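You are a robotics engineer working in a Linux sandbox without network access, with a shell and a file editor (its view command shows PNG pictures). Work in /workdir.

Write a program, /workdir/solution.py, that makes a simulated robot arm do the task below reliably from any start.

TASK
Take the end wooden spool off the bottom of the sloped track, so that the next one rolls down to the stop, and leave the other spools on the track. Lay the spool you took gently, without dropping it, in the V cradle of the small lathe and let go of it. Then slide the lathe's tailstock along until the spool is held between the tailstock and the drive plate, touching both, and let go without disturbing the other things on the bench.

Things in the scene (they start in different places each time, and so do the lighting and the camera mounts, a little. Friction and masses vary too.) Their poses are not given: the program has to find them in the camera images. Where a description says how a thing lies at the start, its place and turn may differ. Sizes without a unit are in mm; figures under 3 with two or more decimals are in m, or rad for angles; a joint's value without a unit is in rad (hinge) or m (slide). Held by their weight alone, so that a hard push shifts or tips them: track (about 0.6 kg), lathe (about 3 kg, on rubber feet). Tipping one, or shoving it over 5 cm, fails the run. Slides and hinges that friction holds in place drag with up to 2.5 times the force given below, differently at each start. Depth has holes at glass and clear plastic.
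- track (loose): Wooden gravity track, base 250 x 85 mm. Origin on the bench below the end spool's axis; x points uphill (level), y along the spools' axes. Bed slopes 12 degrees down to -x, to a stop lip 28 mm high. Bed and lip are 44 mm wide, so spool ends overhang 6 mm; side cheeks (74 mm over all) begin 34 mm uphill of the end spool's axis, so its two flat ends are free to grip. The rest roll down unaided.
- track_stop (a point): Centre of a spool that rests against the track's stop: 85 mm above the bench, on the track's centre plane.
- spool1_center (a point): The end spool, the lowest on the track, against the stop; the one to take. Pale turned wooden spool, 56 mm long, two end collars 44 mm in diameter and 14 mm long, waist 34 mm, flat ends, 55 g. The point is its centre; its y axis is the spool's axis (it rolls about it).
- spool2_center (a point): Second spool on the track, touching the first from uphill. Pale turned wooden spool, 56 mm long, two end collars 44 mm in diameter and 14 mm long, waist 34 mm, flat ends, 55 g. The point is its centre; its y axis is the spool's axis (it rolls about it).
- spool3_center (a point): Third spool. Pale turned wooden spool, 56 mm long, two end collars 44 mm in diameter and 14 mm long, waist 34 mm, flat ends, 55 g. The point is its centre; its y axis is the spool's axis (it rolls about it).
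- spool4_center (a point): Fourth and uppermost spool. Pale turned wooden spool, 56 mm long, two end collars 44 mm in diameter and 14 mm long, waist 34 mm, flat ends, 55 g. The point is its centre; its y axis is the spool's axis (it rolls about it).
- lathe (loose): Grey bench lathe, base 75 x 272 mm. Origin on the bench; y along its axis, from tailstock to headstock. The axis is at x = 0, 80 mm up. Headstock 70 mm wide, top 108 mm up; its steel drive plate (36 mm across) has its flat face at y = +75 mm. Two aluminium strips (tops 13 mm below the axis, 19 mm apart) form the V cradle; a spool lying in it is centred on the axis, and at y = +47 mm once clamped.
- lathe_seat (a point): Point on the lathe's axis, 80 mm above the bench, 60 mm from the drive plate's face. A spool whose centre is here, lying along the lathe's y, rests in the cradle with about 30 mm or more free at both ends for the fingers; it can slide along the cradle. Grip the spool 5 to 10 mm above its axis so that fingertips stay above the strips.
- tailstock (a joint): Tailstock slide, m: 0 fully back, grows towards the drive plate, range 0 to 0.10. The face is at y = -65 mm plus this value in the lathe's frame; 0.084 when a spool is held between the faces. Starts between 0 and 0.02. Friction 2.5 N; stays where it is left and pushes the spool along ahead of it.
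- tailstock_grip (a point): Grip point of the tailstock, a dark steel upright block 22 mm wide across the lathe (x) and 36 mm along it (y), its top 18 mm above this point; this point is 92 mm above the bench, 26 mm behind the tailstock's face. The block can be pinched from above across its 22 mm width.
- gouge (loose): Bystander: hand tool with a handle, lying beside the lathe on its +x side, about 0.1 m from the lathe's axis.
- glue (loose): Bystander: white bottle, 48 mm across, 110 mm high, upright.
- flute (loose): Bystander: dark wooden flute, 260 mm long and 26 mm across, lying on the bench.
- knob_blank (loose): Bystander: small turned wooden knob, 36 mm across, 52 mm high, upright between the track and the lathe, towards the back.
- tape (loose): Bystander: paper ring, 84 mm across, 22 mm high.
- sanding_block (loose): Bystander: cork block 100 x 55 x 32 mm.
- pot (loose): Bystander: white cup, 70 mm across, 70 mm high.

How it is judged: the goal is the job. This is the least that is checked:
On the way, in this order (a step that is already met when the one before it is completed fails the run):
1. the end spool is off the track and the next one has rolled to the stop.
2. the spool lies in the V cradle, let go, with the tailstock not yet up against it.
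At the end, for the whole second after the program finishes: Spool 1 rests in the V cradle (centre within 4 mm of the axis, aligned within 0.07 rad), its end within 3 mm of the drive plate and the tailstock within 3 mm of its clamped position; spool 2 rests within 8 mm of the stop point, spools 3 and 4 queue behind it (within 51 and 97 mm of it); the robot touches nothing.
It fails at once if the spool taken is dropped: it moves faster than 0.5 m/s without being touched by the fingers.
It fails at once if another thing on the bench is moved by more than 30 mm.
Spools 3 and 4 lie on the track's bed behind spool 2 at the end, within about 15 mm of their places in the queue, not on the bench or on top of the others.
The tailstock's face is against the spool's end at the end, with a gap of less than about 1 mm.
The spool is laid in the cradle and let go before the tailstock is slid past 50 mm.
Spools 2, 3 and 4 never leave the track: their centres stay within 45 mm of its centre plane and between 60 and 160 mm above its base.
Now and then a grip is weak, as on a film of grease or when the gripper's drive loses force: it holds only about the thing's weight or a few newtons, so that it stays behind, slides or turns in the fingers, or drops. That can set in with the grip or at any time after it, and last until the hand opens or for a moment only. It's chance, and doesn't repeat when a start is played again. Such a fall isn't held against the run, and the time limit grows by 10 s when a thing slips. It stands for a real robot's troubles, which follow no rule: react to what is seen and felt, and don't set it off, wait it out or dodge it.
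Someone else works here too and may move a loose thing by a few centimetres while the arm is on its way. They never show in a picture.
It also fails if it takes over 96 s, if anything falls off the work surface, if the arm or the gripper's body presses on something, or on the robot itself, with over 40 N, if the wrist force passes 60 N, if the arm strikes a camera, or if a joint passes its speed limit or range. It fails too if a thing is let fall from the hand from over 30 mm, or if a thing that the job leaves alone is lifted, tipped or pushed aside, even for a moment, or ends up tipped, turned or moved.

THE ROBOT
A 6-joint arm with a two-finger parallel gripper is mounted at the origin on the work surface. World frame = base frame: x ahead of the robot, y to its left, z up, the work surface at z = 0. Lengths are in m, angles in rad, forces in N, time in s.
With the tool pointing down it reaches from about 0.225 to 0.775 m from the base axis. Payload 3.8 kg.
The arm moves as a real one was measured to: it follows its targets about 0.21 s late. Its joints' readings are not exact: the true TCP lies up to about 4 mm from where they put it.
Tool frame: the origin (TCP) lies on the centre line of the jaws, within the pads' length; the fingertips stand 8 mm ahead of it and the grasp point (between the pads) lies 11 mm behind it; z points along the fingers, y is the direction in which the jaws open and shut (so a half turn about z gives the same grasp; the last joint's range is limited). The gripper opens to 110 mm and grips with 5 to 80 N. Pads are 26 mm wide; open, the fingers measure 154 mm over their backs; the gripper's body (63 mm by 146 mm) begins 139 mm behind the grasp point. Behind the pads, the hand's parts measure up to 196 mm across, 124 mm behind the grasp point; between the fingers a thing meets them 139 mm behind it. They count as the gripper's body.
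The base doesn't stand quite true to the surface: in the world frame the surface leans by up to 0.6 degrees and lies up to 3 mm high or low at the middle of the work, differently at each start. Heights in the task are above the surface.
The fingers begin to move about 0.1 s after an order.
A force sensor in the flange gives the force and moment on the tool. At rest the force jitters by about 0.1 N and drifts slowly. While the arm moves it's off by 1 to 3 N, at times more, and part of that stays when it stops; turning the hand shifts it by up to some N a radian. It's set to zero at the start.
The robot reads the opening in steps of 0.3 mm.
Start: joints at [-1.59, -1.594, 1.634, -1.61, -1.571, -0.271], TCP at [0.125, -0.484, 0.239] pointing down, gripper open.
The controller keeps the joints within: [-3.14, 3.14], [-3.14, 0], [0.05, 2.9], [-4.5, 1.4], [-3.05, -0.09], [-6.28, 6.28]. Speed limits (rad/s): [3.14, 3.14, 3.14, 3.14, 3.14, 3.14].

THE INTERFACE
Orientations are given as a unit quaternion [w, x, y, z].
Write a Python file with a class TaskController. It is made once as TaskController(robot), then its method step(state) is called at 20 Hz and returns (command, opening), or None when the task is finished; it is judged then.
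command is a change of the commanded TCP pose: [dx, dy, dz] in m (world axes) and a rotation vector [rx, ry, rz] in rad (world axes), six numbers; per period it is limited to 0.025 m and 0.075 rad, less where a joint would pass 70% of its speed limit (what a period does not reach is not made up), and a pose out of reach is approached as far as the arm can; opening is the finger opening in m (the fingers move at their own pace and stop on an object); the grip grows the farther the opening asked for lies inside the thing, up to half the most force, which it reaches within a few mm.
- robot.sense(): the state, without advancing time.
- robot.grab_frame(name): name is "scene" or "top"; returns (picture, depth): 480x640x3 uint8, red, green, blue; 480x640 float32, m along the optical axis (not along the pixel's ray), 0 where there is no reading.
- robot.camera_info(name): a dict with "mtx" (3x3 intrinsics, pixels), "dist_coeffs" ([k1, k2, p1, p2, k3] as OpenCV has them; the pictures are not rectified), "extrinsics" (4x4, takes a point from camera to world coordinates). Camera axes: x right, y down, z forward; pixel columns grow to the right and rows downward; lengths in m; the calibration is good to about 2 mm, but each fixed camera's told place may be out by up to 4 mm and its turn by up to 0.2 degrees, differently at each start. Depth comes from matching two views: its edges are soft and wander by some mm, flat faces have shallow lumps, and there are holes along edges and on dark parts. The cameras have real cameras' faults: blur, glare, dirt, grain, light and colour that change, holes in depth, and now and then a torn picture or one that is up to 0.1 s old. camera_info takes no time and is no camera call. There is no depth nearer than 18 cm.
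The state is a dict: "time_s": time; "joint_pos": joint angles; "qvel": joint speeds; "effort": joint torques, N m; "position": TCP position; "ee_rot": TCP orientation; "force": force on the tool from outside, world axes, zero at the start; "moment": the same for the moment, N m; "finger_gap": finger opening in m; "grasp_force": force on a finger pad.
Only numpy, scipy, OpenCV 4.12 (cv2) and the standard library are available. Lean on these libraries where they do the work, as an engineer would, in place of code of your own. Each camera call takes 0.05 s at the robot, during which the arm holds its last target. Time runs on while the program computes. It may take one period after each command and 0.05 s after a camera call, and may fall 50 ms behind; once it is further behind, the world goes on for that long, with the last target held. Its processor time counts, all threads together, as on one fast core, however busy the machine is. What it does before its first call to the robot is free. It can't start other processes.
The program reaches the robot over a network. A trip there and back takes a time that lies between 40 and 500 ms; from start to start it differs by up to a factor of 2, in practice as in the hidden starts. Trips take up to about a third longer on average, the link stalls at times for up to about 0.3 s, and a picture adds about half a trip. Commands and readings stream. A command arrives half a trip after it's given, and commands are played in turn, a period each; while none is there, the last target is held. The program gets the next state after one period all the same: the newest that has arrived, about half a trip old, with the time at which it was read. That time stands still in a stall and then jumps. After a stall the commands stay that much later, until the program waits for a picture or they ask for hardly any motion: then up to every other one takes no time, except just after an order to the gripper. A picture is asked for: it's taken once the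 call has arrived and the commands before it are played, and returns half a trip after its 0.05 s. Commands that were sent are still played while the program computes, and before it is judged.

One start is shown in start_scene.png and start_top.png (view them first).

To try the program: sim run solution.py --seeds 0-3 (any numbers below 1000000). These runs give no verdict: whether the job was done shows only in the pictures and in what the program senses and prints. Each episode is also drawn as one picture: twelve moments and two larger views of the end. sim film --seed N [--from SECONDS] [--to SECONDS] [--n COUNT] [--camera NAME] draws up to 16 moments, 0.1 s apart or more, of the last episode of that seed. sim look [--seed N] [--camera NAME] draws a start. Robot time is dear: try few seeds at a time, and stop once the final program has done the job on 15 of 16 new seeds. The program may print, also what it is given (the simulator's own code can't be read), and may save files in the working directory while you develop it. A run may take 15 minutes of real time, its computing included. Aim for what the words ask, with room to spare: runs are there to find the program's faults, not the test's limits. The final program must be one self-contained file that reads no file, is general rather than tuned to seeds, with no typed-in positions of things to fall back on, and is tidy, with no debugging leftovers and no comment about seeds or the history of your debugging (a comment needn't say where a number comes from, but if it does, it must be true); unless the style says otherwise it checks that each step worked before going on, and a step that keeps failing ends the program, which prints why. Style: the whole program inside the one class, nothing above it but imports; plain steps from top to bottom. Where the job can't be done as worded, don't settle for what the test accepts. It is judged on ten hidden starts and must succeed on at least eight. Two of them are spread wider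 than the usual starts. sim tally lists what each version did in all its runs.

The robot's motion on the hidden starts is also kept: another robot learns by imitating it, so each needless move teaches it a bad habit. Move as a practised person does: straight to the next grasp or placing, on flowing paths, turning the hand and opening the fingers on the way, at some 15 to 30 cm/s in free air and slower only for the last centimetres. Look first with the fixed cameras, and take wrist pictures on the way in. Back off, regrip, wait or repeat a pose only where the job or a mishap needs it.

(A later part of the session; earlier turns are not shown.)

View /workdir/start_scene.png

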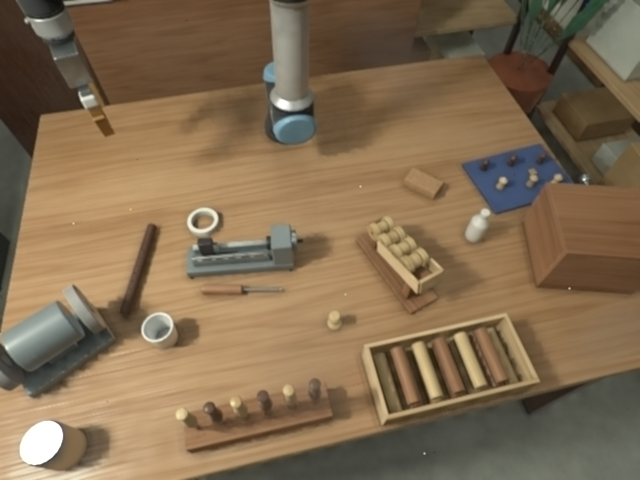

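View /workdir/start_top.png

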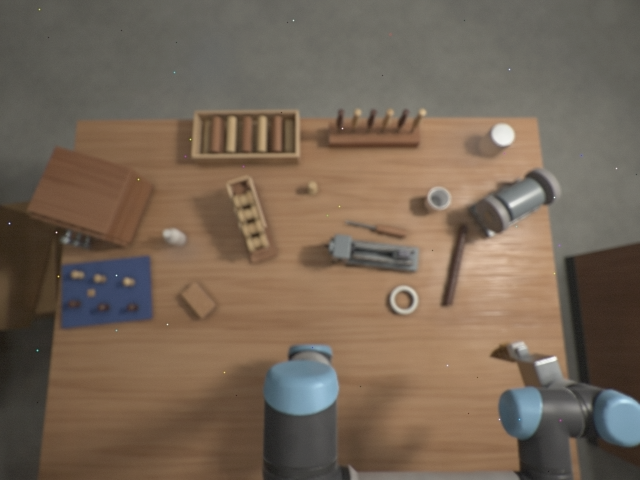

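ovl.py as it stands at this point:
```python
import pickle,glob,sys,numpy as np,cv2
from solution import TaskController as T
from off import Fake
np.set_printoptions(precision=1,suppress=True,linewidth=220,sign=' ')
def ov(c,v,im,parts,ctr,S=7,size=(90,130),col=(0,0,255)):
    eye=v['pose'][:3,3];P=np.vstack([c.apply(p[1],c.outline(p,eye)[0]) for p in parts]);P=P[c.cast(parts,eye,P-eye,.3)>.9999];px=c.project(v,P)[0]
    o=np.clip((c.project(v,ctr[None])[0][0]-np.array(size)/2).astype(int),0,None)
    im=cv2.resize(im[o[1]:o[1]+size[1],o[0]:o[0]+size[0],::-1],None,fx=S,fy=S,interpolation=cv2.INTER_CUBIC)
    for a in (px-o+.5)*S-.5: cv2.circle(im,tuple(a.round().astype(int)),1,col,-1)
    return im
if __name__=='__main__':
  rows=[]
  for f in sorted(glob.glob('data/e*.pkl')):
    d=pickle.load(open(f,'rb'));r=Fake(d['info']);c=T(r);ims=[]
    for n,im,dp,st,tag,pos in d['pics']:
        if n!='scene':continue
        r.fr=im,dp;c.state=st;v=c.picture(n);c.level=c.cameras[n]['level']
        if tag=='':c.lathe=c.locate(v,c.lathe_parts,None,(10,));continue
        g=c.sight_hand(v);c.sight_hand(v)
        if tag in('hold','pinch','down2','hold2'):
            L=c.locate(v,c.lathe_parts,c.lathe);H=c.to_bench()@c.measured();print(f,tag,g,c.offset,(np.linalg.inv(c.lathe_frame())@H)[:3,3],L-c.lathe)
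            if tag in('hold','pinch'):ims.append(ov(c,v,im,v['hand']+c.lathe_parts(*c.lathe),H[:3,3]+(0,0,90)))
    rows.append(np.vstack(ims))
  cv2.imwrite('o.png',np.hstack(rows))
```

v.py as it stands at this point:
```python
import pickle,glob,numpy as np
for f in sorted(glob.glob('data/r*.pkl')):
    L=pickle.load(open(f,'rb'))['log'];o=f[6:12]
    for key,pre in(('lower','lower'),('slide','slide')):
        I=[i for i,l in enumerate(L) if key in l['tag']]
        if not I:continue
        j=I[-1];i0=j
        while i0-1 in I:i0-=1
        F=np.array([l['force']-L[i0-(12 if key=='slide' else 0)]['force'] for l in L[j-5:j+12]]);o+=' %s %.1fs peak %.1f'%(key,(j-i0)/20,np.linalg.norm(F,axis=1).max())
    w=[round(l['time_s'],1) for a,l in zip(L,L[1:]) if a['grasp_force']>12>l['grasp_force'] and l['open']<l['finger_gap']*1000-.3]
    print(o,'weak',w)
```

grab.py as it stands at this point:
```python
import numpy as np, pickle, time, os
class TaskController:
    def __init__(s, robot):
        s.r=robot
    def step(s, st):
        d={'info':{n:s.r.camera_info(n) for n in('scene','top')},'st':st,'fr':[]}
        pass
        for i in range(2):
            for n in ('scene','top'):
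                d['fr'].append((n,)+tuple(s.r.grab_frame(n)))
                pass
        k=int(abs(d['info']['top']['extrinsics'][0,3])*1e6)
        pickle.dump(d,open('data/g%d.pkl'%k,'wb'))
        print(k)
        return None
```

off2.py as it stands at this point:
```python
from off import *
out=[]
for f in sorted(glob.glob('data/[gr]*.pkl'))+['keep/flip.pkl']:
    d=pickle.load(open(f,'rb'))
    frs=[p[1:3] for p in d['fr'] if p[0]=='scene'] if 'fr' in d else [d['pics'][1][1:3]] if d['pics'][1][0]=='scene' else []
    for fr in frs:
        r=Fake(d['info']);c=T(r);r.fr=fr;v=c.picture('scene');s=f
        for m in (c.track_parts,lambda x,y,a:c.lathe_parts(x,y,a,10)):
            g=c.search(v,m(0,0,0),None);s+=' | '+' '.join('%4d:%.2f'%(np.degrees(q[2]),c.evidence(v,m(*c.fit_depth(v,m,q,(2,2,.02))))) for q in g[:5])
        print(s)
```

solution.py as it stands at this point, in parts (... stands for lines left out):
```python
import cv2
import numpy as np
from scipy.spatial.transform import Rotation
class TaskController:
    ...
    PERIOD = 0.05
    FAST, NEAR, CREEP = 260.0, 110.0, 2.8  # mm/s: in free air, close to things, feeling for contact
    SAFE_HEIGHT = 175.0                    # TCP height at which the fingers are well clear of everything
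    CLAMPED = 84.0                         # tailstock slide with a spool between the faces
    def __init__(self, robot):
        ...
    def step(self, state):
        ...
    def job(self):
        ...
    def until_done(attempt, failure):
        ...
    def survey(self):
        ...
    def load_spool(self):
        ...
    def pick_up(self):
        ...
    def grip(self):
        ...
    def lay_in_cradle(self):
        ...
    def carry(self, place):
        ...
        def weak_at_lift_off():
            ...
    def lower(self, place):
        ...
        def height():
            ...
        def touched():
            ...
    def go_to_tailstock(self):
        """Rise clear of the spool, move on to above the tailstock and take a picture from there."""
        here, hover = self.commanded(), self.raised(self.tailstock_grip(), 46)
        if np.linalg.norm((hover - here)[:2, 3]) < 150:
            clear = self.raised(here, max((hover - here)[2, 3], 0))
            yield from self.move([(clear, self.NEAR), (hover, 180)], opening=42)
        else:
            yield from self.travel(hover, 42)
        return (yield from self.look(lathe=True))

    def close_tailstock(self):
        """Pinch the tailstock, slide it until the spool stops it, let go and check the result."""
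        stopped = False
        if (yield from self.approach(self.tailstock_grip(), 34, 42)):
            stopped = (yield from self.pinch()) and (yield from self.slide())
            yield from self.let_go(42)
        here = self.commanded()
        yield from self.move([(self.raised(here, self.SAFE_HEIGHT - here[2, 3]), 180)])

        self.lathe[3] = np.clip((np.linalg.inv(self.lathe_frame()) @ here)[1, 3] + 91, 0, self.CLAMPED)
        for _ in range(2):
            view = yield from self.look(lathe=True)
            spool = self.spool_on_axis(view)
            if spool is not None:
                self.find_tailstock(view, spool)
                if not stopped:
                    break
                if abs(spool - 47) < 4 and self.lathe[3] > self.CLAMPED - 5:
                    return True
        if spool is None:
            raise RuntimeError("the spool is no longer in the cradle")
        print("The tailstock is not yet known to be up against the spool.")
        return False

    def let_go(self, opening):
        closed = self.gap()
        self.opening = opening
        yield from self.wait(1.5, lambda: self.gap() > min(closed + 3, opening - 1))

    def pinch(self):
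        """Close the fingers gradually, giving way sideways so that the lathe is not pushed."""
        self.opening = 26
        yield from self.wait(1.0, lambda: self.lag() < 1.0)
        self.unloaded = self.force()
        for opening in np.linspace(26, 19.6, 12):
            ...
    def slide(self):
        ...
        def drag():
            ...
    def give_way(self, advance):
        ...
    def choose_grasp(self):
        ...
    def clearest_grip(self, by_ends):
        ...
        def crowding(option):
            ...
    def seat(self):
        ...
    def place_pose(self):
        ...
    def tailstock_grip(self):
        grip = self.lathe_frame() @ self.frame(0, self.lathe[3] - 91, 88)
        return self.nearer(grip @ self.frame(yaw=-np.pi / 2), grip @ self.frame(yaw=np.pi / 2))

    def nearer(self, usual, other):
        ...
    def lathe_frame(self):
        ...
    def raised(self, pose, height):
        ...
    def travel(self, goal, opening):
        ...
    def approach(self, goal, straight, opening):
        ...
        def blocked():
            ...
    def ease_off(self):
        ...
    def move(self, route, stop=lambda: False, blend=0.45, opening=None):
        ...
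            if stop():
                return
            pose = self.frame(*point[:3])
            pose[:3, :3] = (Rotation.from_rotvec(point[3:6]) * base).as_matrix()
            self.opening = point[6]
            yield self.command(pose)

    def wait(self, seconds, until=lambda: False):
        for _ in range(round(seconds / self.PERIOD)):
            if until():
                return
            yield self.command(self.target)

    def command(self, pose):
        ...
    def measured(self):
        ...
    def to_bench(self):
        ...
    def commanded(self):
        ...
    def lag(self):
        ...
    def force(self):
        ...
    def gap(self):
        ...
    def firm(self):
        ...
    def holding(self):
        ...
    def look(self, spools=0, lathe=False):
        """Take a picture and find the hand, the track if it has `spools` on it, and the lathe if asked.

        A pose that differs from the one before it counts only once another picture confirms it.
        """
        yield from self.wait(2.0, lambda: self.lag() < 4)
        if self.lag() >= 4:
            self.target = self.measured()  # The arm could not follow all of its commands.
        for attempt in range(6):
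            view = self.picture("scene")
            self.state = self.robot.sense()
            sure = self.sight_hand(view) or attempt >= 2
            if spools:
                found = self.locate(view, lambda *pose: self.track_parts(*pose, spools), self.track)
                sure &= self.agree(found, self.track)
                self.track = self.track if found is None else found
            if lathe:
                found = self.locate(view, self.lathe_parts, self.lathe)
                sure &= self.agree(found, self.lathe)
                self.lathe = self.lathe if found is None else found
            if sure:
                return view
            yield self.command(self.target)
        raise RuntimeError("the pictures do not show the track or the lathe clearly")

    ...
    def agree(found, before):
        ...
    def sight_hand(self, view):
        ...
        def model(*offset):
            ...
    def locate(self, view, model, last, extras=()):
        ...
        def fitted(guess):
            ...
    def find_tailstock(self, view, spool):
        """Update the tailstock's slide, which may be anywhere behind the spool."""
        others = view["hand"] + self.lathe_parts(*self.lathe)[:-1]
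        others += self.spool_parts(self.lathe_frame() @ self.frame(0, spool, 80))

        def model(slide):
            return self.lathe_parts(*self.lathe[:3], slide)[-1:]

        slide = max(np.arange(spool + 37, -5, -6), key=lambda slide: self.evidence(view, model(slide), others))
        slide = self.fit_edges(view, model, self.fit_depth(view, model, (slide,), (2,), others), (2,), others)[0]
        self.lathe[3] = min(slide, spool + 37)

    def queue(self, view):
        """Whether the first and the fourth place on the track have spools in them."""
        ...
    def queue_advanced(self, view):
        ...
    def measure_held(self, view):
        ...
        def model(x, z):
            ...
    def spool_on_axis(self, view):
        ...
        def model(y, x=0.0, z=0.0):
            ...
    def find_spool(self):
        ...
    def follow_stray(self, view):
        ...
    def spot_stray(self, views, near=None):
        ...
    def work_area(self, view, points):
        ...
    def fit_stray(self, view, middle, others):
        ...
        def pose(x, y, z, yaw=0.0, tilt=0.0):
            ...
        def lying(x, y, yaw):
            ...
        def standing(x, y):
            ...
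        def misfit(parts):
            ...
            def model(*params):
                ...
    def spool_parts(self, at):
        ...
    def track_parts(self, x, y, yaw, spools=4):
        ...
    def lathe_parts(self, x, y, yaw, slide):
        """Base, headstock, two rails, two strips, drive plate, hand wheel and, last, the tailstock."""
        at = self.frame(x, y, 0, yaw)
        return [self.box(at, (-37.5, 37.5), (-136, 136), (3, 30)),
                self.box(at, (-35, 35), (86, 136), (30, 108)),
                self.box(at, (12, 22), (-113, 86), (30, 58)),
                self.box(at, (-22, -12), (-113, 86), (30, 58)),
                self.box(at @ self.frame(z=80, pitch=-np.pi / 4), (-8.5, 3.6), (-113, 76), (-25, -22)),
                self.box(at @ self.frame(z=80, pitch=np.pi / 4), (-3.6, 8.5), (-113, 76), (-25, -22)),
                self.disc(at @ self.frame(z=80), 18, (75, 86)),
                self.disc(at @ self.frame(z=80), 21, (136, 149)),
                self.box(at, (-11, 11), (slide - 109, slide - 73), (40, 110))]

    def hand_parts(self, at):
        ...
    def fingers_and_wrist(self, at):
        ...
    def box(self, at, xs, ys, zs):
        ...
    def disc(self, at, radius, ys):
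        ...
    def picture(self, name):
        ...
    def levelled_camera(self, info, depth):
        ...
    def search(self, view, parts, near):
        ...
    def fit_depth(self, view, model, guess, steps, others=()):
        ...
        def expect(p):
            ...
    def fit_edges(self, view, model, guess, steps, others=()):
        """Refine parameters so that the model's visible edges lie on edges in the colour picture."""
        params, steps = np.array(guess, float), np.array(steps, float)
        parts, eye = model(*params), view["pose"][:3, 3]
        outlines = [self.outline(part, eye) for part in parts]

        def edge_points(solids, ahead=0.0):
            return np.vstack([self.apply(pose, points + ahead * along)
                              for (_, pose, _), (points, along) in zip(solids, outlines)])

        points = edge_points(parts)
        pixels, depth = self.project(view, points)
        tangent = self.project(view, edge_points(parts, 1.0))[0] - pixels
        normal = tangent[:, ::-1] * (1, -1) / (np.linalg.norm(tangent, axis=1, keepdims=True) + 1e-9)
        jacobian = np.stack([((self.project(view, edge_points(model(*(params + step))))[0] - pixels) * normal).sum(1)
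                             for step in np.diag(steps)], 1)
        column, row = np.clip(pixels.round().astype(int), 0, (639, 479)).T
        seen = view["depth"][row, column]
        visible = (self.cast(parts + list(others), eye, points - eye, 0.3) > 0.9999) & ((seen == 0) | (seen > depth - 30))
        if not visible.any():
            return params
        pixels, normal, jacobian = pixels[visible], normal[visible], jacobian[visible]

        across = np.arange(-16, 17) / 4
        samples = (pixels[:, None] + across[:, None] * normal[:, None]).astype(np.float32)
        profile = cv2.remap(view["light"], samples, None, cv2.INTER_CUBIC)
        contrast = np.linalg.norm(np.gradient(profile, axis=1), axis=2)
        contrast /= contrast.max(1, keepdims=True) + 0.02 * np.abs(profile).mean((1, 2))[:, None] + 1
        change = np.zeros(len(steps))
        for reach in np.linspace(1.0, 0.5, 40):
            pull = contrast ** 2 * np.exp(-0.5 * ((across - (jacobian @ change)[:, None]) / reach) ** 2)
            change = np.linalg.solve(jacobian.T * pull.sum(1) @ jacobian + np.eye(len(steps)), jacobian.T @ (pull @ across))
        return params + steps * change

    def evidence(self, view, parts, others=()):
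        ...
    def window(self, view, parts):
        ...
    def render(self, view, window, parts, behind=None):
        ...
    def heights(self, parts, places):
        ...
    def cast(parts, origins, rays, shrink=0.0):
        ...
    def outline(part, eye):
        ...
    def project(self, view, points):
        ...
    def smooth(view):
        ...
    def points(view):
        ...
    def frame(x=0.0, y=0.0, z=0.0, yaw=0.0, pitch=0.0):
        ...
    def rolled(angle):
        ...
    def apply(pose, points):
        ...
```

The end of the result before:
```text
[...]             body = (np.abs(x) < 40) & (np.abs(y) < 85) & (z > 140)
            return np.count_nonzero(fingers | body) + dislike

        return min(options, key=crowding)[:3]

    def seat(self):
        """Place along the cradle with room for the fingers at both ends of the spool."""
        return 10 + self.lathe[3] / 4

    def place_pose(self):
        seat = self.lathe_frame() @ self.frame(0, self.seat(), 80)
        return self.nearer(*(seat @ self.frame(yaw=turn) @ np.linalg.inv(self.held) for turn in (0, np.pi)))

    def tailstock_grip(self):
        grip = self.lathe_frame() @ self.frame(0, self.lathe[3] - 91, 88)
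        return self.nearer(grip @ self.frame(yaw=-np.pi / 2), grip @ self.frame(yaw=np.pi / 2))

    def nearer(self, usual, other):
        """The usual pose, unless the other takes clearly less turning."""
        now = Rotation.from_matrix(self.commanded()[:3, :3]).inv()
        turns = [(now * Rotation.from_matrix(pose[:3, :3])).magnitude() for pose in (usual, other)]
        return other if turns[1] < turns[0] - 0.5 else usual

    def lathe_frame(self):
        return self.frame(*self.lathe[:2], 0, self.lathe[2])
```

```bash
cd /workdir; python3 - <<'E'
s=open('solution.py').read()
def rep(a,b):
    global s
    assert a in s,a
    s=s.replace(a,b)
rep('''        return (yield from self.look(lathe=True))
''','''        slide = self.lathe[3]
        view = yield from self.look(lathe=True)
        self.lathe[3] = slide  # The fingers now hide part of the tailstock.
        return view
''')
rep('''            sure = self.sight_hand(view) or attempt >= 2
''','''            before = self.offset
            sure = (self.sight_hand(view) and np.linalg.norm(self.offset - before) < 8) or attempt >= 2
''')
blk='''    def let_go(self, opening):
        closed = self.gap()
        self.opening = opening
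        yield from self.wait(1.5, lambda: self.gap() > min(closed + 3, opening - 1))

'''
rep(blk,'');rep("    def wait(self",blk+"    def wait(self")
rep('''        grip = self.lathe_frame() @ self.frame(0, self.lathe[3] - 91, 88)''','''        grip = self.lathe_frame() @ self.frame(0, self.lathe[3] + self.BLOCK, 88)''')
rep("[1, 3] + 91, 0,","[1, 3] - self.BLOCK, 0,")
rep("(slide - 109, slide - 73)","(slide + self.BLOCK - 18, slide + self.BLOCK + 18)")
rep('''between the faces

''','''between the faces
    BLOCK = -91.0                          # the tailstock block's middle along the lathe, slid fully back

''')
rep('''        slide = max(np.arange(spool + 37, -5, -6),''','''        touching = spool + 37
        slide = max(np.arange(touching, -5, -6),''')
rep("min(slide, spool + 37)","min(slide, touching)")
open('solution.py','w').write(s)
E
awk 'length>120{print FILENAME": "FNR}' solution.py; sed -n 330,640p solution.py
cat > v.py <<'E'
from ovl import *
for f in sorted(glob.glob('data/r*.pkl')):
    d=pickle.load(open(f,'rb'));r=Fake(d['info']);c=T(r);S=[p for p in d['pics'] if p[0]=='scene'];r.fr=S[0][1:3];v=c.picture('scene');P=c.points(v);o=[]
    for p in S[1:]:
        m=cv2.morphologyEx(((p[2]*1000>v['depth']+15)&(v['depth']>0)&(P[...,2]<150)&(P[...,2]>10)&(np.hypot(P[...,0],P[...,1])>250)&(P[...,0]>200)).astype('u1'),cv2.MORPH_OPEN,np.ones((4,4)))
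        n,l,st,_=cv2.connectedComponentsWithStats(m);q=[(np.median(P[l==i],0)) for i in range(1,n) if st[i,4]>60]
        o.append([x.round().astype(int).tolist() for x in q if x[2]<75])
    if any(o):print(f,o)
E
python3 v.py
```

```text
solution.py: 822
solution.py: 835

    def raised(self, pose, height):
        return self.frame(z=height) @ pose

    # ------------------------------------------------------------------ moving and feeling

    def travel(self, goal, opening):
        """Move through free air, staying above the things on the bench until over the goal."""
        here = self.commanded()
        route = [goal]
        if np.linalg.norm((goal - here)[:2, 3]) > 30:
            if goal[2, 3] < 140:
                route.insert(0, self.raised(goal, self.SAFE_HEIGHT - goal[2, 3]))
            if here[2, 3] < 140:
                route.insert(0, self.raised(here, self.SAFE_HEIGHT - here[2, 3]))
        yield from self.move([(pose, self.FAST) for pose in route], opening=opening)

    def approach(self, goal, straight, opening):
        """Line up with the goal and run the last stretch straight in. False if that is blocked."""
        free = self.force()

        def blocked():
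            return (self.force() - free) @ goal[:3, 2] > 7

        self.opening = opening
        yield from self.move([(goal @ self.frame(z=straight), self.NEAR), (goal, 0.7 * self.NEAR)], blocked)
        yield from self.wait(1.0, lambda: blocked() or self.lag() < 5)
        if blocked():
            yield from self.ease_off()
            return False
        return True

    def ease_off(self):
        """Take the target back to just above where the hand was when it touched."""
        goal = self.measured()[:3, 3] + (0, 0, 0.5)
        while np.linalg.norm(back := goal - self.target[:3, 3]) > 0.01:
            yield self.command(self.frame(*(back * min(1, 20 / np.linalg.norm(back)))) @ self.target)

    def move(self, route, stop=lambda: False, blend=0.45, opening=None):
        """Follow (pose, speed) legs, rounding the corners and the ends over `blend` seconds.

        The fingers move to `opening` during the last leg.
        """
        start = self.target
        base = Rotation.from_matrix(start[:3, :3])
        knots, times = [np.r_[start[:3, 3], 0, 0, 0, self.opening]], [0.0]
        for pose, speed in route:
            pose = np.linalg.inv(self.to_bench()) @ pose
            turn = Rotation.from_matrix(pose[:3, :3]) * base.inv()
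            knots.append(np.r_[pose[:3, 3], turn.as_rotvec(), self.opening])
            leg = knots[-1] - knots[-2]
            times.append(times[-1] + max(np.linalg.norm(leg[:3]) / speed, np.linalg.norm(leg[3:6]) / 1.3, 1e-3))
        if opening is not None:
            knots[-1][6] = opening
        window = np.hanning(int(blend / self.PERIOD) + 3)[1:-1]
        clock = np.arange(2 - len(window), times[-1] / self.PERIOD + len(window)) * self.PERIOD
        path = [np.convolve(np.interp(clock, times, column), window / window.sum(), "valid")
                for column in np.transpose(knots)]
        for point in np.transpose(path):
            if stop():
                return
            pose = self.frame(*point[:3])
            pose[:3, :3] = (Rotation.from_rotvec(point[3:6]) * base).as_matrix()
            self.opening = point[6]
            yield self.command(pose)

    def let_go(self, opening):
        closed = self.gap()
        self.opening = opening
        yield from self.wait(1.5, lambda: self.gap() > min(closed + 3, opening - 1))

    def wait(self, seconds, until=lambda: False):
        for _ in range(round(seconds / self.PERIOD)):
            if until():
                return
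            yield self.command(self.target)

    def command(self, pose):
        shift = (pose - self.target)[:3, 3] / 1000
        turn = Rotation.from_matrix(pose[:3, :3] @ self.target[:3, :3].T).as_rotvec()
        self.target = pose
        return np.r_[shift, turn], self.opening / 1000

    def measured(self):
        """The hand's pose in the robot's frame, going by the joints."""
        pose = self.frame(*(self.state["position"] * 1000))
        pose[:3, :3] = Rotation.from_quat(np.roll(self.state["ee_rot"], -1)).as_matrix() * (-1, 1, -1)
        return pose

    def to_bench(self):
        return self.frame(*self.offset) @ self.level

    def commanded(self):
        return self.to_bench() @ self.target

    def lag(self):
        return np.linalg.norm((self.target - self.measured())[:3, 3])

    def force(self):
        return np.array(self.state["force"])

    def gap(self):
        return self.state["finger_gap"] * 1000

    def firm(self):
        return self.state["grasp_force"] > 12

    def holding(self):
        """True while the fingers are told to close on the spool and something keeps them apart."""
        return self.opening < self.width - 10 and self.gap() > self.opening + 3

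    # ------------------------------------------------------------------ looking

    def look(self, spools=0, lathe=False):
        """Take a picture and find the hand, the track if it has `spools` on it, and the lathe if asked.

        A pose that differs from the one before it counts only once another picture confirms it.
        """
        yield from self.wait(2.0, lambda: self.lag() < 4)
        if self.lag() >= 4:
            self.target = self.measured()  # The arm could not follow all of its commands.
        for attempt in range(6):
            view = self.picture("scene")
            self.state = self.robot.sense()
            before = self.offset
            sure = (self.sight_hand(view) and np.linalg.norm(self.offset - before) < 8) or attempt >= 2
            if spools:
                found = self.locate(view, lambda *pose: self.track_parts(*pose, spools), self.track)
                sure &= self.agree(found, self.track)
                self.track = self.track if found is None else found
            if lathe:
                found = self.locate(view, self.lathe_parts, self.lathe)
                sure &= self.agree(found, self.lathe)
                self.lathe = self.lathe if found is None else found
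            if sure:
                return view
            yield self.command(self.target)
        raise RuntimeError("the pictures do not show the track or the lathe clearly")

    @staticmethod
    def agree(found, before):
        return found is not None and np.hypot(*(found - before)[:2]) < 4 and abs(found[2] - before[2]) < 0.03

    def sight_hand(self, view):
        """Update self.offset. Edges give the hand's place in the picture, its body's faces its range."""
        told = self.level @ self.measured()

        def model(*offset):
            return self.hand_parts(self.frame(*offset) @ told)

        others = self.fingers_and_wrist(self.frame(*self.offset) @ told)
        x, y, z = rough = self.fit_depth(view, model, self.offset, (2, 2, 2), others)
        fine = np.append(self.fit_edges(view, lambda *xy: model(*xy, z), (x, y), (2, 2), others), z)
        body, *carriers = model(*fine)
        window = self.window(view, [body])
        expected, seen = self.render(view, window, [body]), view["depth"][window]
        faces = expected < self.render(view, window, others + carriers)
        faces = (cv2.erode(faces.astype(np.uint8), np.ones((9, 9))) > 0) & (seen > 0)
        good = np.count_nonzero(faces) > 30
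        if good:
            further = np.median((seen - cv2.GaussianBlur(expected, (0, 0), 1.4))[faces])
            fine += further * view["rays"][window][faces].mean(0)
            good = np.linalg.norm(fine - rough) < 7 and np.linalg.norm(fine) < 20
        if good:
            self.offset = fine
        hand = self.to_bench() @ self.measured()
        view["hand"] = self.hand_parts(hand) + self.fingers_and_wrist(hand)
        return good

    def locate(self, view, model, last, extras=()):
        """Fit the track or the lathe where it was last; search if that fits badly. None if not found."""
        extras = extras if last is None else last[3:]
        steps = (2, 2, 0.02) + (2,) * len(extras)

        def fitted(guess):
            pose = self.fit_depth(view, model, guess, steps, view["hand"])
            return self.evidence(view, model(*pose), view["hand"]), pose

        score, pose = (0.0, None) if last is None else fitted(last)
        if score < 0.8 or np.hypot(*(pose - last)[:2]) > 5:
            for guess in self.search(view, model(0, 0, 0, *extras), last):
                score, pose = max((score, pose), fitted(np.r_[guess, extras]), key=lambda result: result[0])
                if score > 0.87:
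                    break
        if score < (0.82 if last is None else 0.7):
            return None
        return self.fit_edges(view, model, pose, steps, view["hand"])

    def find_tailstock(self, view, spool):
        """Update the tailstock's slide, which may be anywhere behind the spool."""
        others = view["hand"] + self.lathe_parts(*self.lathe)[:-1]
        others += self.spool_parts(self.lathe_frame() @ self.frame(0, spool, 80))

        def model(slide):
            return self.lathe_parts(*self.lathe[:3], slide)[-1:]

        touching = spool + 37
        slide = max(np.arange(touching, -5, -6), key=lambda slide: self.evidence(view, model(slide), others))
        slide = self.fit_edges(view, model, self.fit_depth(view, model, (slide,), (2,), others), (2,), others)[0]
        self.lathe[3] = min(slide, touching)

    def queue(self, view):
        """Whether the first and the fourth place on the track have spools in them."""
        parts = self.track_parts(*self.track)
        first = self.evidence(view, parts[5:8], parts[:5] + parts[8:14] + view["hand"])
        fourth = self.evidence(view, parts[14:], parts[:14] + view["hand"])
        return first > 0.5, fourth > 0.5

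    def queue_advanced(self, view):
        return self.queue(view) == (True, False)

    def measure_held(self, view):
        """Correct self.held for the spool having shifted in the fingers."""
        hand = self.to_bench() @ self.measured()
        others = view["hand"] + self.lathe_parts(*self.lathe)

        def model(x, z):
            return self.spool_parts(hand @ self.frame(x, 0, z) @ self.held)

        sag = max((0, -8, -16, -24), key=lambda z: self.evidence(view, model(0, z), others))
        shift = self.fit_depth(view, model, (0, sag), (2, 2), others)
        if self.evidence(view, model(*shift), others) > 0.6:
            # A small sideways shift is within the fit's noise, and a spool only slips downwards.
            trusted = self.stray is not None or abs(shift[0]) > 4.5
            self.held = self.frame(shift[0] if trusted else 0, 0, min(shift[1], 0)) @ self.held

    def spool_on_axis(self, view):
        """The place along the lathe of the spool lying in its cradle, or None."""
        others = view["hand"] + self.lathe_parts(*self.lathe)

        def model(y, x=0.0, z=0.0):
            return self.spool_parts(self.lathe_frame() @ self.frame(x, y, 80 + z))

        y = max(np.arange(-33, 48, 10), key=lambda y: self.evidence(view, model(y), others))
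        y, x, z = self.fit_depth(view, model, (y, 0, 0), (2, 2, 2), others)
        if np.hypot(x, z) > 7 or self.evidence(view, model(y), others) < 0.6:
            return None
        return self.fit_edges(view, model, (y,), (2,), others)[0]

    # ------------------------------------------------------------------ a spool that has strayed

    def find_spool(self):
        """Lift the empty hand clear and look for the spool. True if it lies in the cradle."""
        here = self.commanded()
        clear = self.raised(here, max(self.SAFE_HEIGHT + 20 - here[2, 3], 0))
        yield from self.move([(clear, 180)], opening=max(self.opening, self.width + 10))
        views = [(yield from self.look(spools=3, lathe=True))]
        for attempt in range(3):
            if self.spool_on_axis(views[0]) is not None:
                return True
            if self.queue(views[0]) == (True, True):
                # All four are on the track: the spool is back at the stop, or sits just above it.
                self.stray = self.spot_stray(views, np.r_[self.track[:2], 85])
                return False
            self.stray = self.spot_stray(views)
            if self.stray is not None:
                return False
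            if attempt == 0:
                yield from self.travel(self.to_bench() @ self.home, self.opening)
            yield from self.wait(0.5)
            views = [self.picture("scene"), self.picture("top")]
        raise RuntimeError("the spool is nowhere to be seen")

    def follow_stray(self, view):
        """Update the strayed spool's pose if the view shows it. True if it has moved."""
        before, clutter = self.stray, self.clutter
        found = self.spot_stray([view])
        self.stray = before if found is None else found
        moved = np.linalg.norm((self.stray - before)[:3, 3]) > 8
        self.clutter = self.clutter if moved else clutter
        return moved

    def spot_stray(self, views, near=None):
        """The pose of a spool that was not there at the start, or None. Sets self.clutter."""
        track, lathe = self.track_parts(*self.track, 3), self.lathe_parts(*self.lathe)
        candidates, clutter = [], []
        for view in views:
            points, depth = self.points(view), view["depth"]
            usable = self.work_area(view, points)
            expected = self.first_depth[view["name"]].copy()
            for parts in (track, lathe):
                window = self.window(view, parts)
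                expected[window] = self.render(view, window, parts, expected[window])
            new = usable & (depth < expected - 14)
            if near is not None:
                new &= np.linalg.norm(points - near, axis=2) < 100
            new = cv2.morphologyEx(new.astype(np.uint8), cv2.MORPH_OPEN, np.ones((3, 3)))
            count, labels, stats, _ = cv2.connectedComponentsWithStats(new)
            areas = stats[:, cv2.CC_STAT_AREA]
            for label in sorted((i for i in range(1, count) if 30 < areas[i] < 1000), key=lambda i: -areas[i])[:3]:
                blob = labels == label
                middle = np.median(points[blob], 0) + 14 * view["rays"][blob].mean(0)
                under = middle[:2] + [(0, 0), (15, 15), (-15, -15), (15, -15), (-15, 15)]
                if middle[2] < self.heights(track + lathe, under).max() + 65:
                    candidates.append(self.fit_stray(view, middle, track + lathe + view["hand"]))
            clutter.append(points[usable & self.smooth(view)])
        self.clutter = np.vstack(clutter)
        score, pose = max(candidates, key=lambda candidate: candidate[0], default=(0, None))
        return pose if score > 0.15 else None

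    def work_area(self, view, points):
        """The pixels that show something standing on the bench within reach, and not the robot."""
        robot = (points[..., 2] > 200) & (view["depth"] > 0)
        if view["hand"]:
            window = self.window(view, view["hand"])
            robot[window] |= self.render(view, window, view["hand"]) < self.render(view, window, [])
        radius = np.hypot(points[..., 0], points[..., 1])
        return ((cv2.dilate(robot.astype(np.uint8), np.ones((9, 9))) == 0) & (view["depth"] > 0)
                & (points[..., 0] > 0) & (radius > 210) & (radius < 790) & (points[..., 2] > 8))

    def fit_stray(self, view, middle, others):
data/r310687.pkl [[], [], [], [], [], [[435, 56, 75]]]
data/r313108.pkl [[], [], [], [], [[392, -353, 73]]]
```

```bash
cd /workdir; python3 - <<'E'
s=open('solution.py').read()
def rep(a,b):
    global s
    assert a in s,a
    s=s.replace(a,b)
rep('''        visible = (self.cast(parts + list(others), eye, points - eye, 0.3) > 0.9999) & ((seen == 0) | (seen > depth - 30))
''','''        visible = self.cast(parts + list(others), eye, points - eye, 0.3) > 0.9999
        visible &= (seen == 0) | (seen > depth - 30)
''')
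rep('''            change = np.linalg.solve(jacobian.T * pull.sum(1) @ jacobian + np.eye(len(steps)), jacobian.T @ (pull @ across))
''','''            weighted = jacobian.T * pull.sum(1)
            change = np.linalg.solve(weighted @ jacobian + np.eye(len(steps)), jacobian.T @ (pull @ across))
''')
open('solution.py','w').write(s)
E
sim run solution.py --seeds 100-107 | grep -v printed:
```

```text
seed 100: ran (27.67 s, 1.42 s of it while the program computed)
  peaks (forces smoothed over 0.04 s; joint_speed as a share of its limit): {'wrist_N': 14.3, 'joint_speed': 0.39}
    Done: the spool is held between the tailstock and the drive plate.
seed 101: ran (24.75 s, 0.54 s of it while the program computed)
  peaks (forces smoothed over 0.04 s; joint_speed as a share of its limit): {'wrist_N': 12.66, 'joint_speed': 0.37}
    Done: the spool is held between the tailstock and the drive plate.
seed 102: ran (27.23 s, 0.57 s of it while the program computed)
  peaks (forces smoothed over 0.04 s; joint_speed as a share of its limit): {'wrist_N': 14.1, 'joint_speed': 0.38}
    Done: the spool is held between the tailstock and the drive plate.
seed 103: ran (26.25 s, 0.62 s of it while the program computed)
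  peaks (forces smoothed over 0.04 s; joint_speed as a share of its limit): {'wrist_N': 21.75, 'joint_speed': 0.36}
    Done: the spool is held between the tailstock and the drive plate.
seed 104: ran (24.27 s, 0.53 s of it while the program computed)
  peaks (forces smoothed over 0.04 s; joint_speed as a share of its limit): {'wrist_N': 12.45, 'joint_speed': 0.37}
    Done: the spool is held between the tailstock and the drive plate.
seed 105: ran (26.71 s, 0.48 s of it while the program computed)
  peaks (forces smoothed over 0.04 s; joint_speed as a share of its limit): {'wrist_N': 17.86, 'joint_speed': 0.38}
    Done: the spool is held between the tailstock and the drive plate.
seed 106: ran (25.98 s, 0.53 s of it while the program computed)
  peaks (forces smoothed over 0.04 s; joint_speed as a share of its limit): {'wrist_N': 14.0, 'joint_speed': 0.36}
    Done: the spool is held between the tailstock and the drive plate.
seed 107: ran (26.73 s, 0.64 s of it while the program computed)
  peaks (forces smoothed over 0.04 s; joint_speed as a share of its limit): {'wrist_N': 12.71, 'joint_speed': 0.39}
    Done: the spool is held between the tailstock and the drive plate.
seed 100 drawn, picture: /workdir/pics/film_61_100.png
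seed 101 drawn, picture: /workdir/pics/film_61_101.png
seed 102 drawn, picture: /workdir/pics/film_61_102.png
seed 103 drawn, picture: /workdir/pics/film_61_103.png
seed 104 drawn, picture: /workdir/pics/film_61_104.png
seed 105 drawn, picture: /workdir/pics/film_61_105.png
seed 106 drawn, picture: /workdir/pics/film_61_106.png
seed 107 drawn, picture: /workdir/pics/film_61_107.png
8 run
```

View /workdir/pics/film_61_100.png

```bash
cd /workdir; sim run solution.py --seeds 108-115 | grep -v -e printed: -e drawn; sim tally | tail -2
python3 - <<'E'
import cv2,glob,numpy as np
T=[]
for k in range(100,116):
    im=cv2.imread(glob.glob('pics/film_*_%d.png'%k)[0])[675:,600:]
    t=cv2.resize(im[130:310,120:490],None,fx=1.35,fy=1.35,interpolation=cv2.INTER_CUBIC);cv2.putText(t,str(k),(4,16),0,.6,(0,255,255),2);T.append(t)
cv2.imwrite('o.png',np.vstack([np.hstack(T[i:i+4]) for i in range(0,16,4)]))
E
```

View /workdir/o.png

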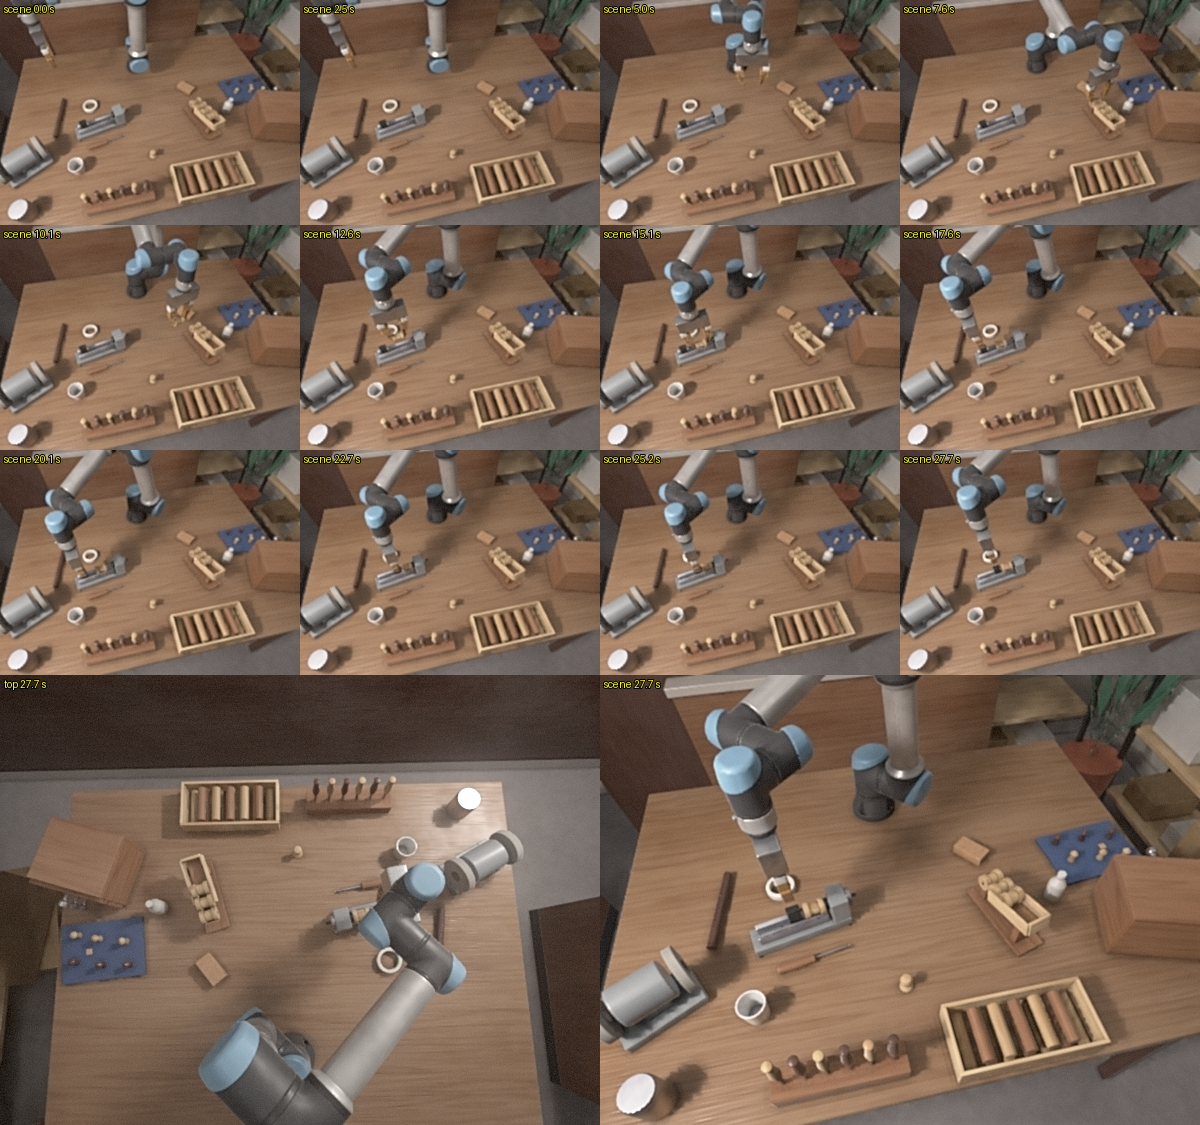

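```text
seed 108: ran (27.54 s, 0.69 s of it while the program computed)
  peaks (forces smoothed over 0.04 s; joint_speed as a share of its limit): {'wrist_N': 11.08, 'joint_speed': 0.39}
    Done: the spool is held between the tailstock and the drive plate.
seed 109: ran (23.88 s, 0.64 s of it while the program computed)
  peaks (forces smoothed over 0.04 s; joint_speed as a share of its limit): {'wrist_N': 12.32, 'joint_speed': 0.35}
    Done: the spool is held between the tailstock and the drive plate.
seed 110: ran (26.83 s, 0.66 s of it while the program computed)
  peaks (forces smoothed over 0.04 s; joint_speed as a share of its limit): {'wrist_N': 14.56, 'joint_speed': 0.37}
    Done: the spool is held between the tailstock and the drive plate.
seed 111: ran (23.76 s, 0.56 s of it while the program computed)
  peaks (forces smoothed over 0.04 s; joint_speed as a share of its limit): {'wrist_N': 10.67, 'joint_speed': 0.38}
    Done: the spool is held between the tailstock and the drive plate.
seed 112: ran (26.26 s, 0.65 s of it while the program computed)
  peaks (forces smoothed over 0.04 s; joint_speed as a share of its limit): {'wrist_N': 10.46, 'joint_speed': 0.37}
    Done: the spool is held between the tailstock and the drive plate.
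seed 113: ran (26.66 s, 0.57 s of it while the program computed)
  peaks (forces smoothed over 0.04 s; joint_speed as a share of its limit): {'wrist_N': 11.2, 'joint_speed': 0.38}
    Done: the spool is held between the tailstock and the drive plate.
seed 114: ran (25.38 s, 1.12 s of it while the program computed)
  peaks (forces smoothed over 0.04 s; joint_speed as a share of its limit): {'wrist_N': 14.06, 'joint_speed': 0.35}
    Done: the spool is held between the tailstock and the drive plate.
seed 115: ran (26.79 s, 0.85 s of it while the program computed)
  peaks (forces smoothed over 0.04 s; joint_speed as a share of its limit): {'wrist_N': 14.13, 'joint_speed': 0.38}
    Done: the spool is held between the tailstock and the drive plate.
8 run
version 12, dev.py: 2 runs, on seeds 32-33; peak wrist force 14 N, highest fall 0 mm, largest shift of a thing to be left alone 0 mm
version 13, solution.py as it stands: 16 runs, on seeds 100-115; peak wrist force 22 N, highest fall 0 mm, largest shift of a thing to be left alone 0 mm
```

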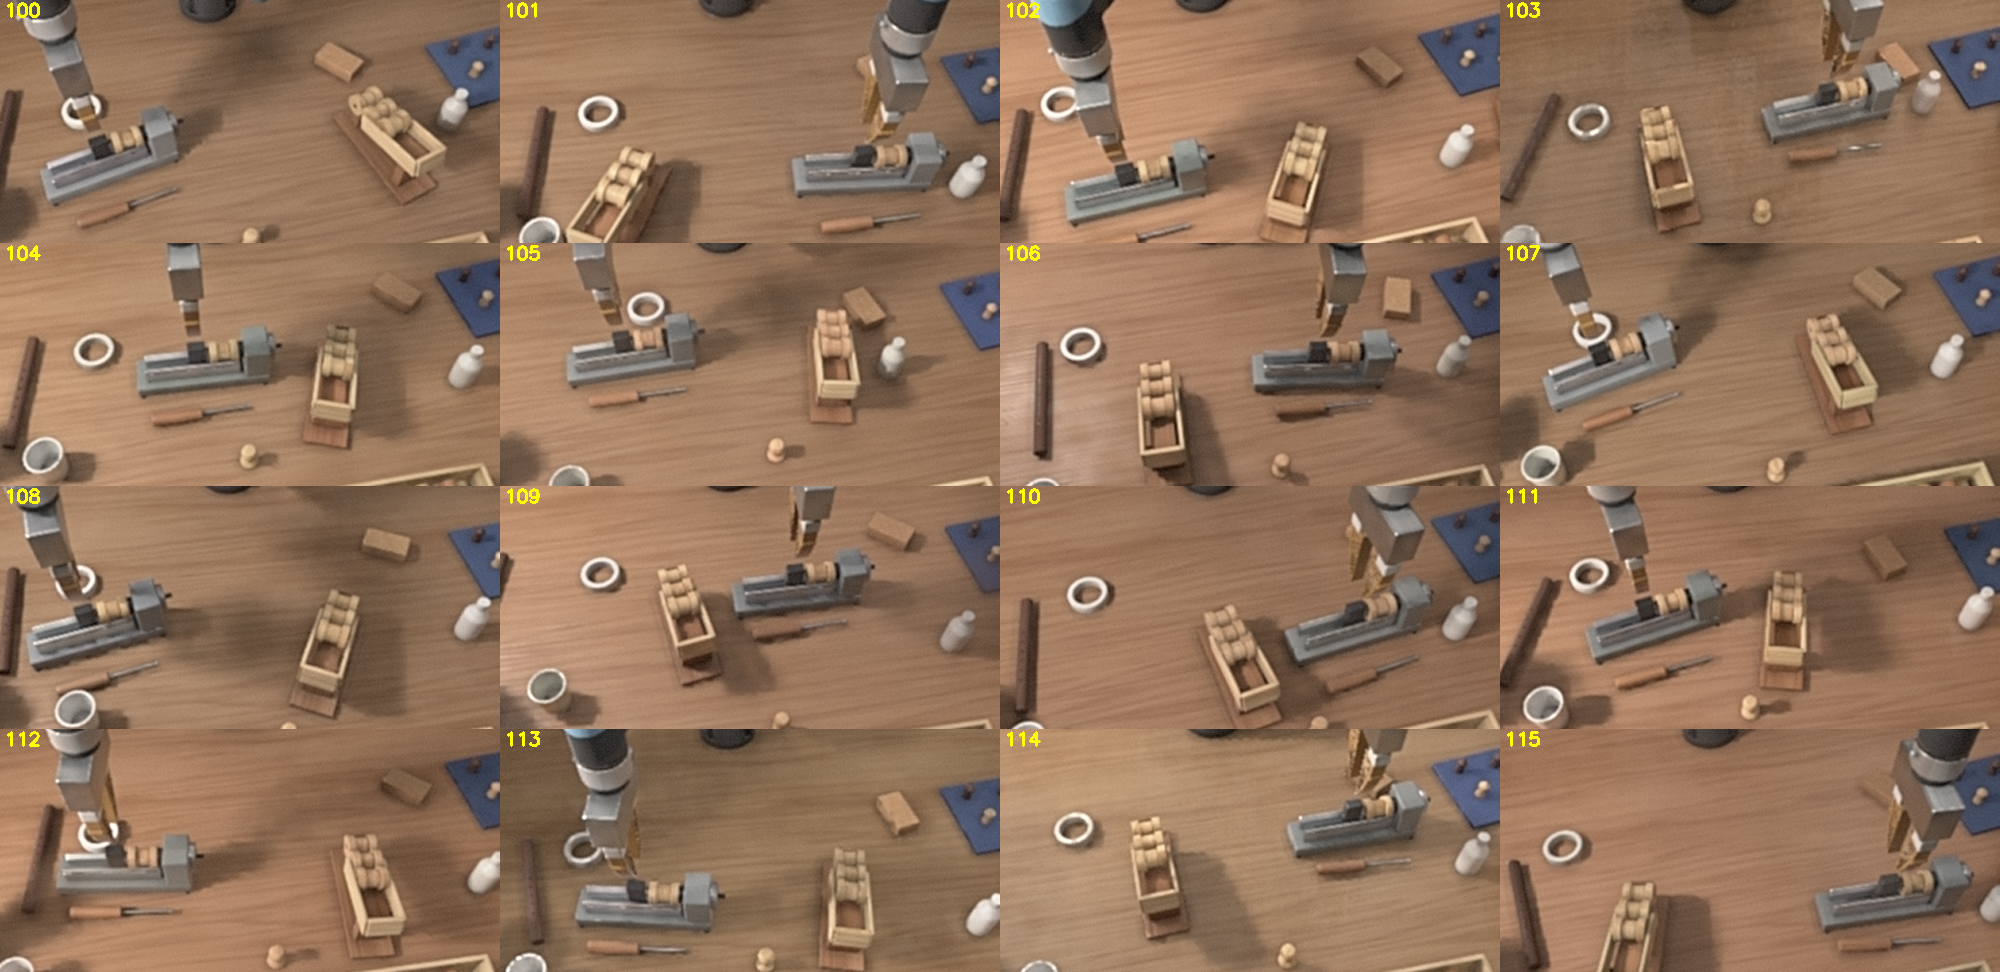

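```bash
cd /workdir; mkdir -p old; mv data/g*.pkl old/; sed -i "s/range(2)/range(4)/; s/for n in ('scene','top'):$/for n in ('scene',):/" grab.py; sim run grab.py --seeds 100 | tail -2;  sim run grab.py --seeds 114 | tail -2; sed -i "s/\[gr\]/g/; s/+\['keep\/flip.pkl'\]//; s/g\[:5\]/g/" off2.py; python3 off2.py
```

```text
    329166
1 run
    327398
1 run
data/g327398.pkl | -170:0.70   10:0.87 -180:0.71    0:0.88 -110:0.27  140:0.32 |    0:0.95  -80:0.47   10:0.95   29:0.43   20:0.49  170:0.11
data/g327398.pkl | -170:0.66 -180:0.70   10:0.88    0:0.89 -110:0.29 -119:0.26 |    0:0.95  -80:0.48  -90:0.49   10:0.95   20:0.50   29:0.43
data/g327398.pkl | -170:0.64 -180:0.69    0:0.89   10:0.88 -110:0.30 -119:0.26 |    0:0.95  -80:0.48  -90:0.48   10:0.95   20:0.51  -10:0.95
data/g327398.pkl |   10:0.87 -170:0.65 -180:0.69    0:0.89 -110:0.28  140:0.33 |    0:0.95  -80:0.48   20:0.50  -10:0.95  -20:0.88   10:0.95
data/g329166.pkl |   20:0.29 -160:0.32 -170:0.73 -150:0.24   29:0.34   10:0.91 |   10:0.97   20:0.97  -70:0.22   40:0.39  -80:0.25 -140:0.35
data/g329166.pkl |   20:0.31 -150:0.23 -160:0.32   29:0.30 -170:0.73 -100:0.27 |   10:0.96   20:0.96  -70:0.22   40:0.39 -110:0.07 -130:0.17
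data/g329166.pkl |   20:0.31 -150:0.22 -170:0.75 -160:0.32   29:0.21 -100:0.27 |   10:0.95   20:0.96  -70:0.24   40:0.39  -80:0.24  -59:0.25
data/g329166.pkl |   20:0.91 -160:0.32 -170:0.74 -150:0.27   29:0.33 -100:0.27 |   10:0.96   20:0.96   40:0.41 -170:0.75 -110:0.07  -70:0.24
```

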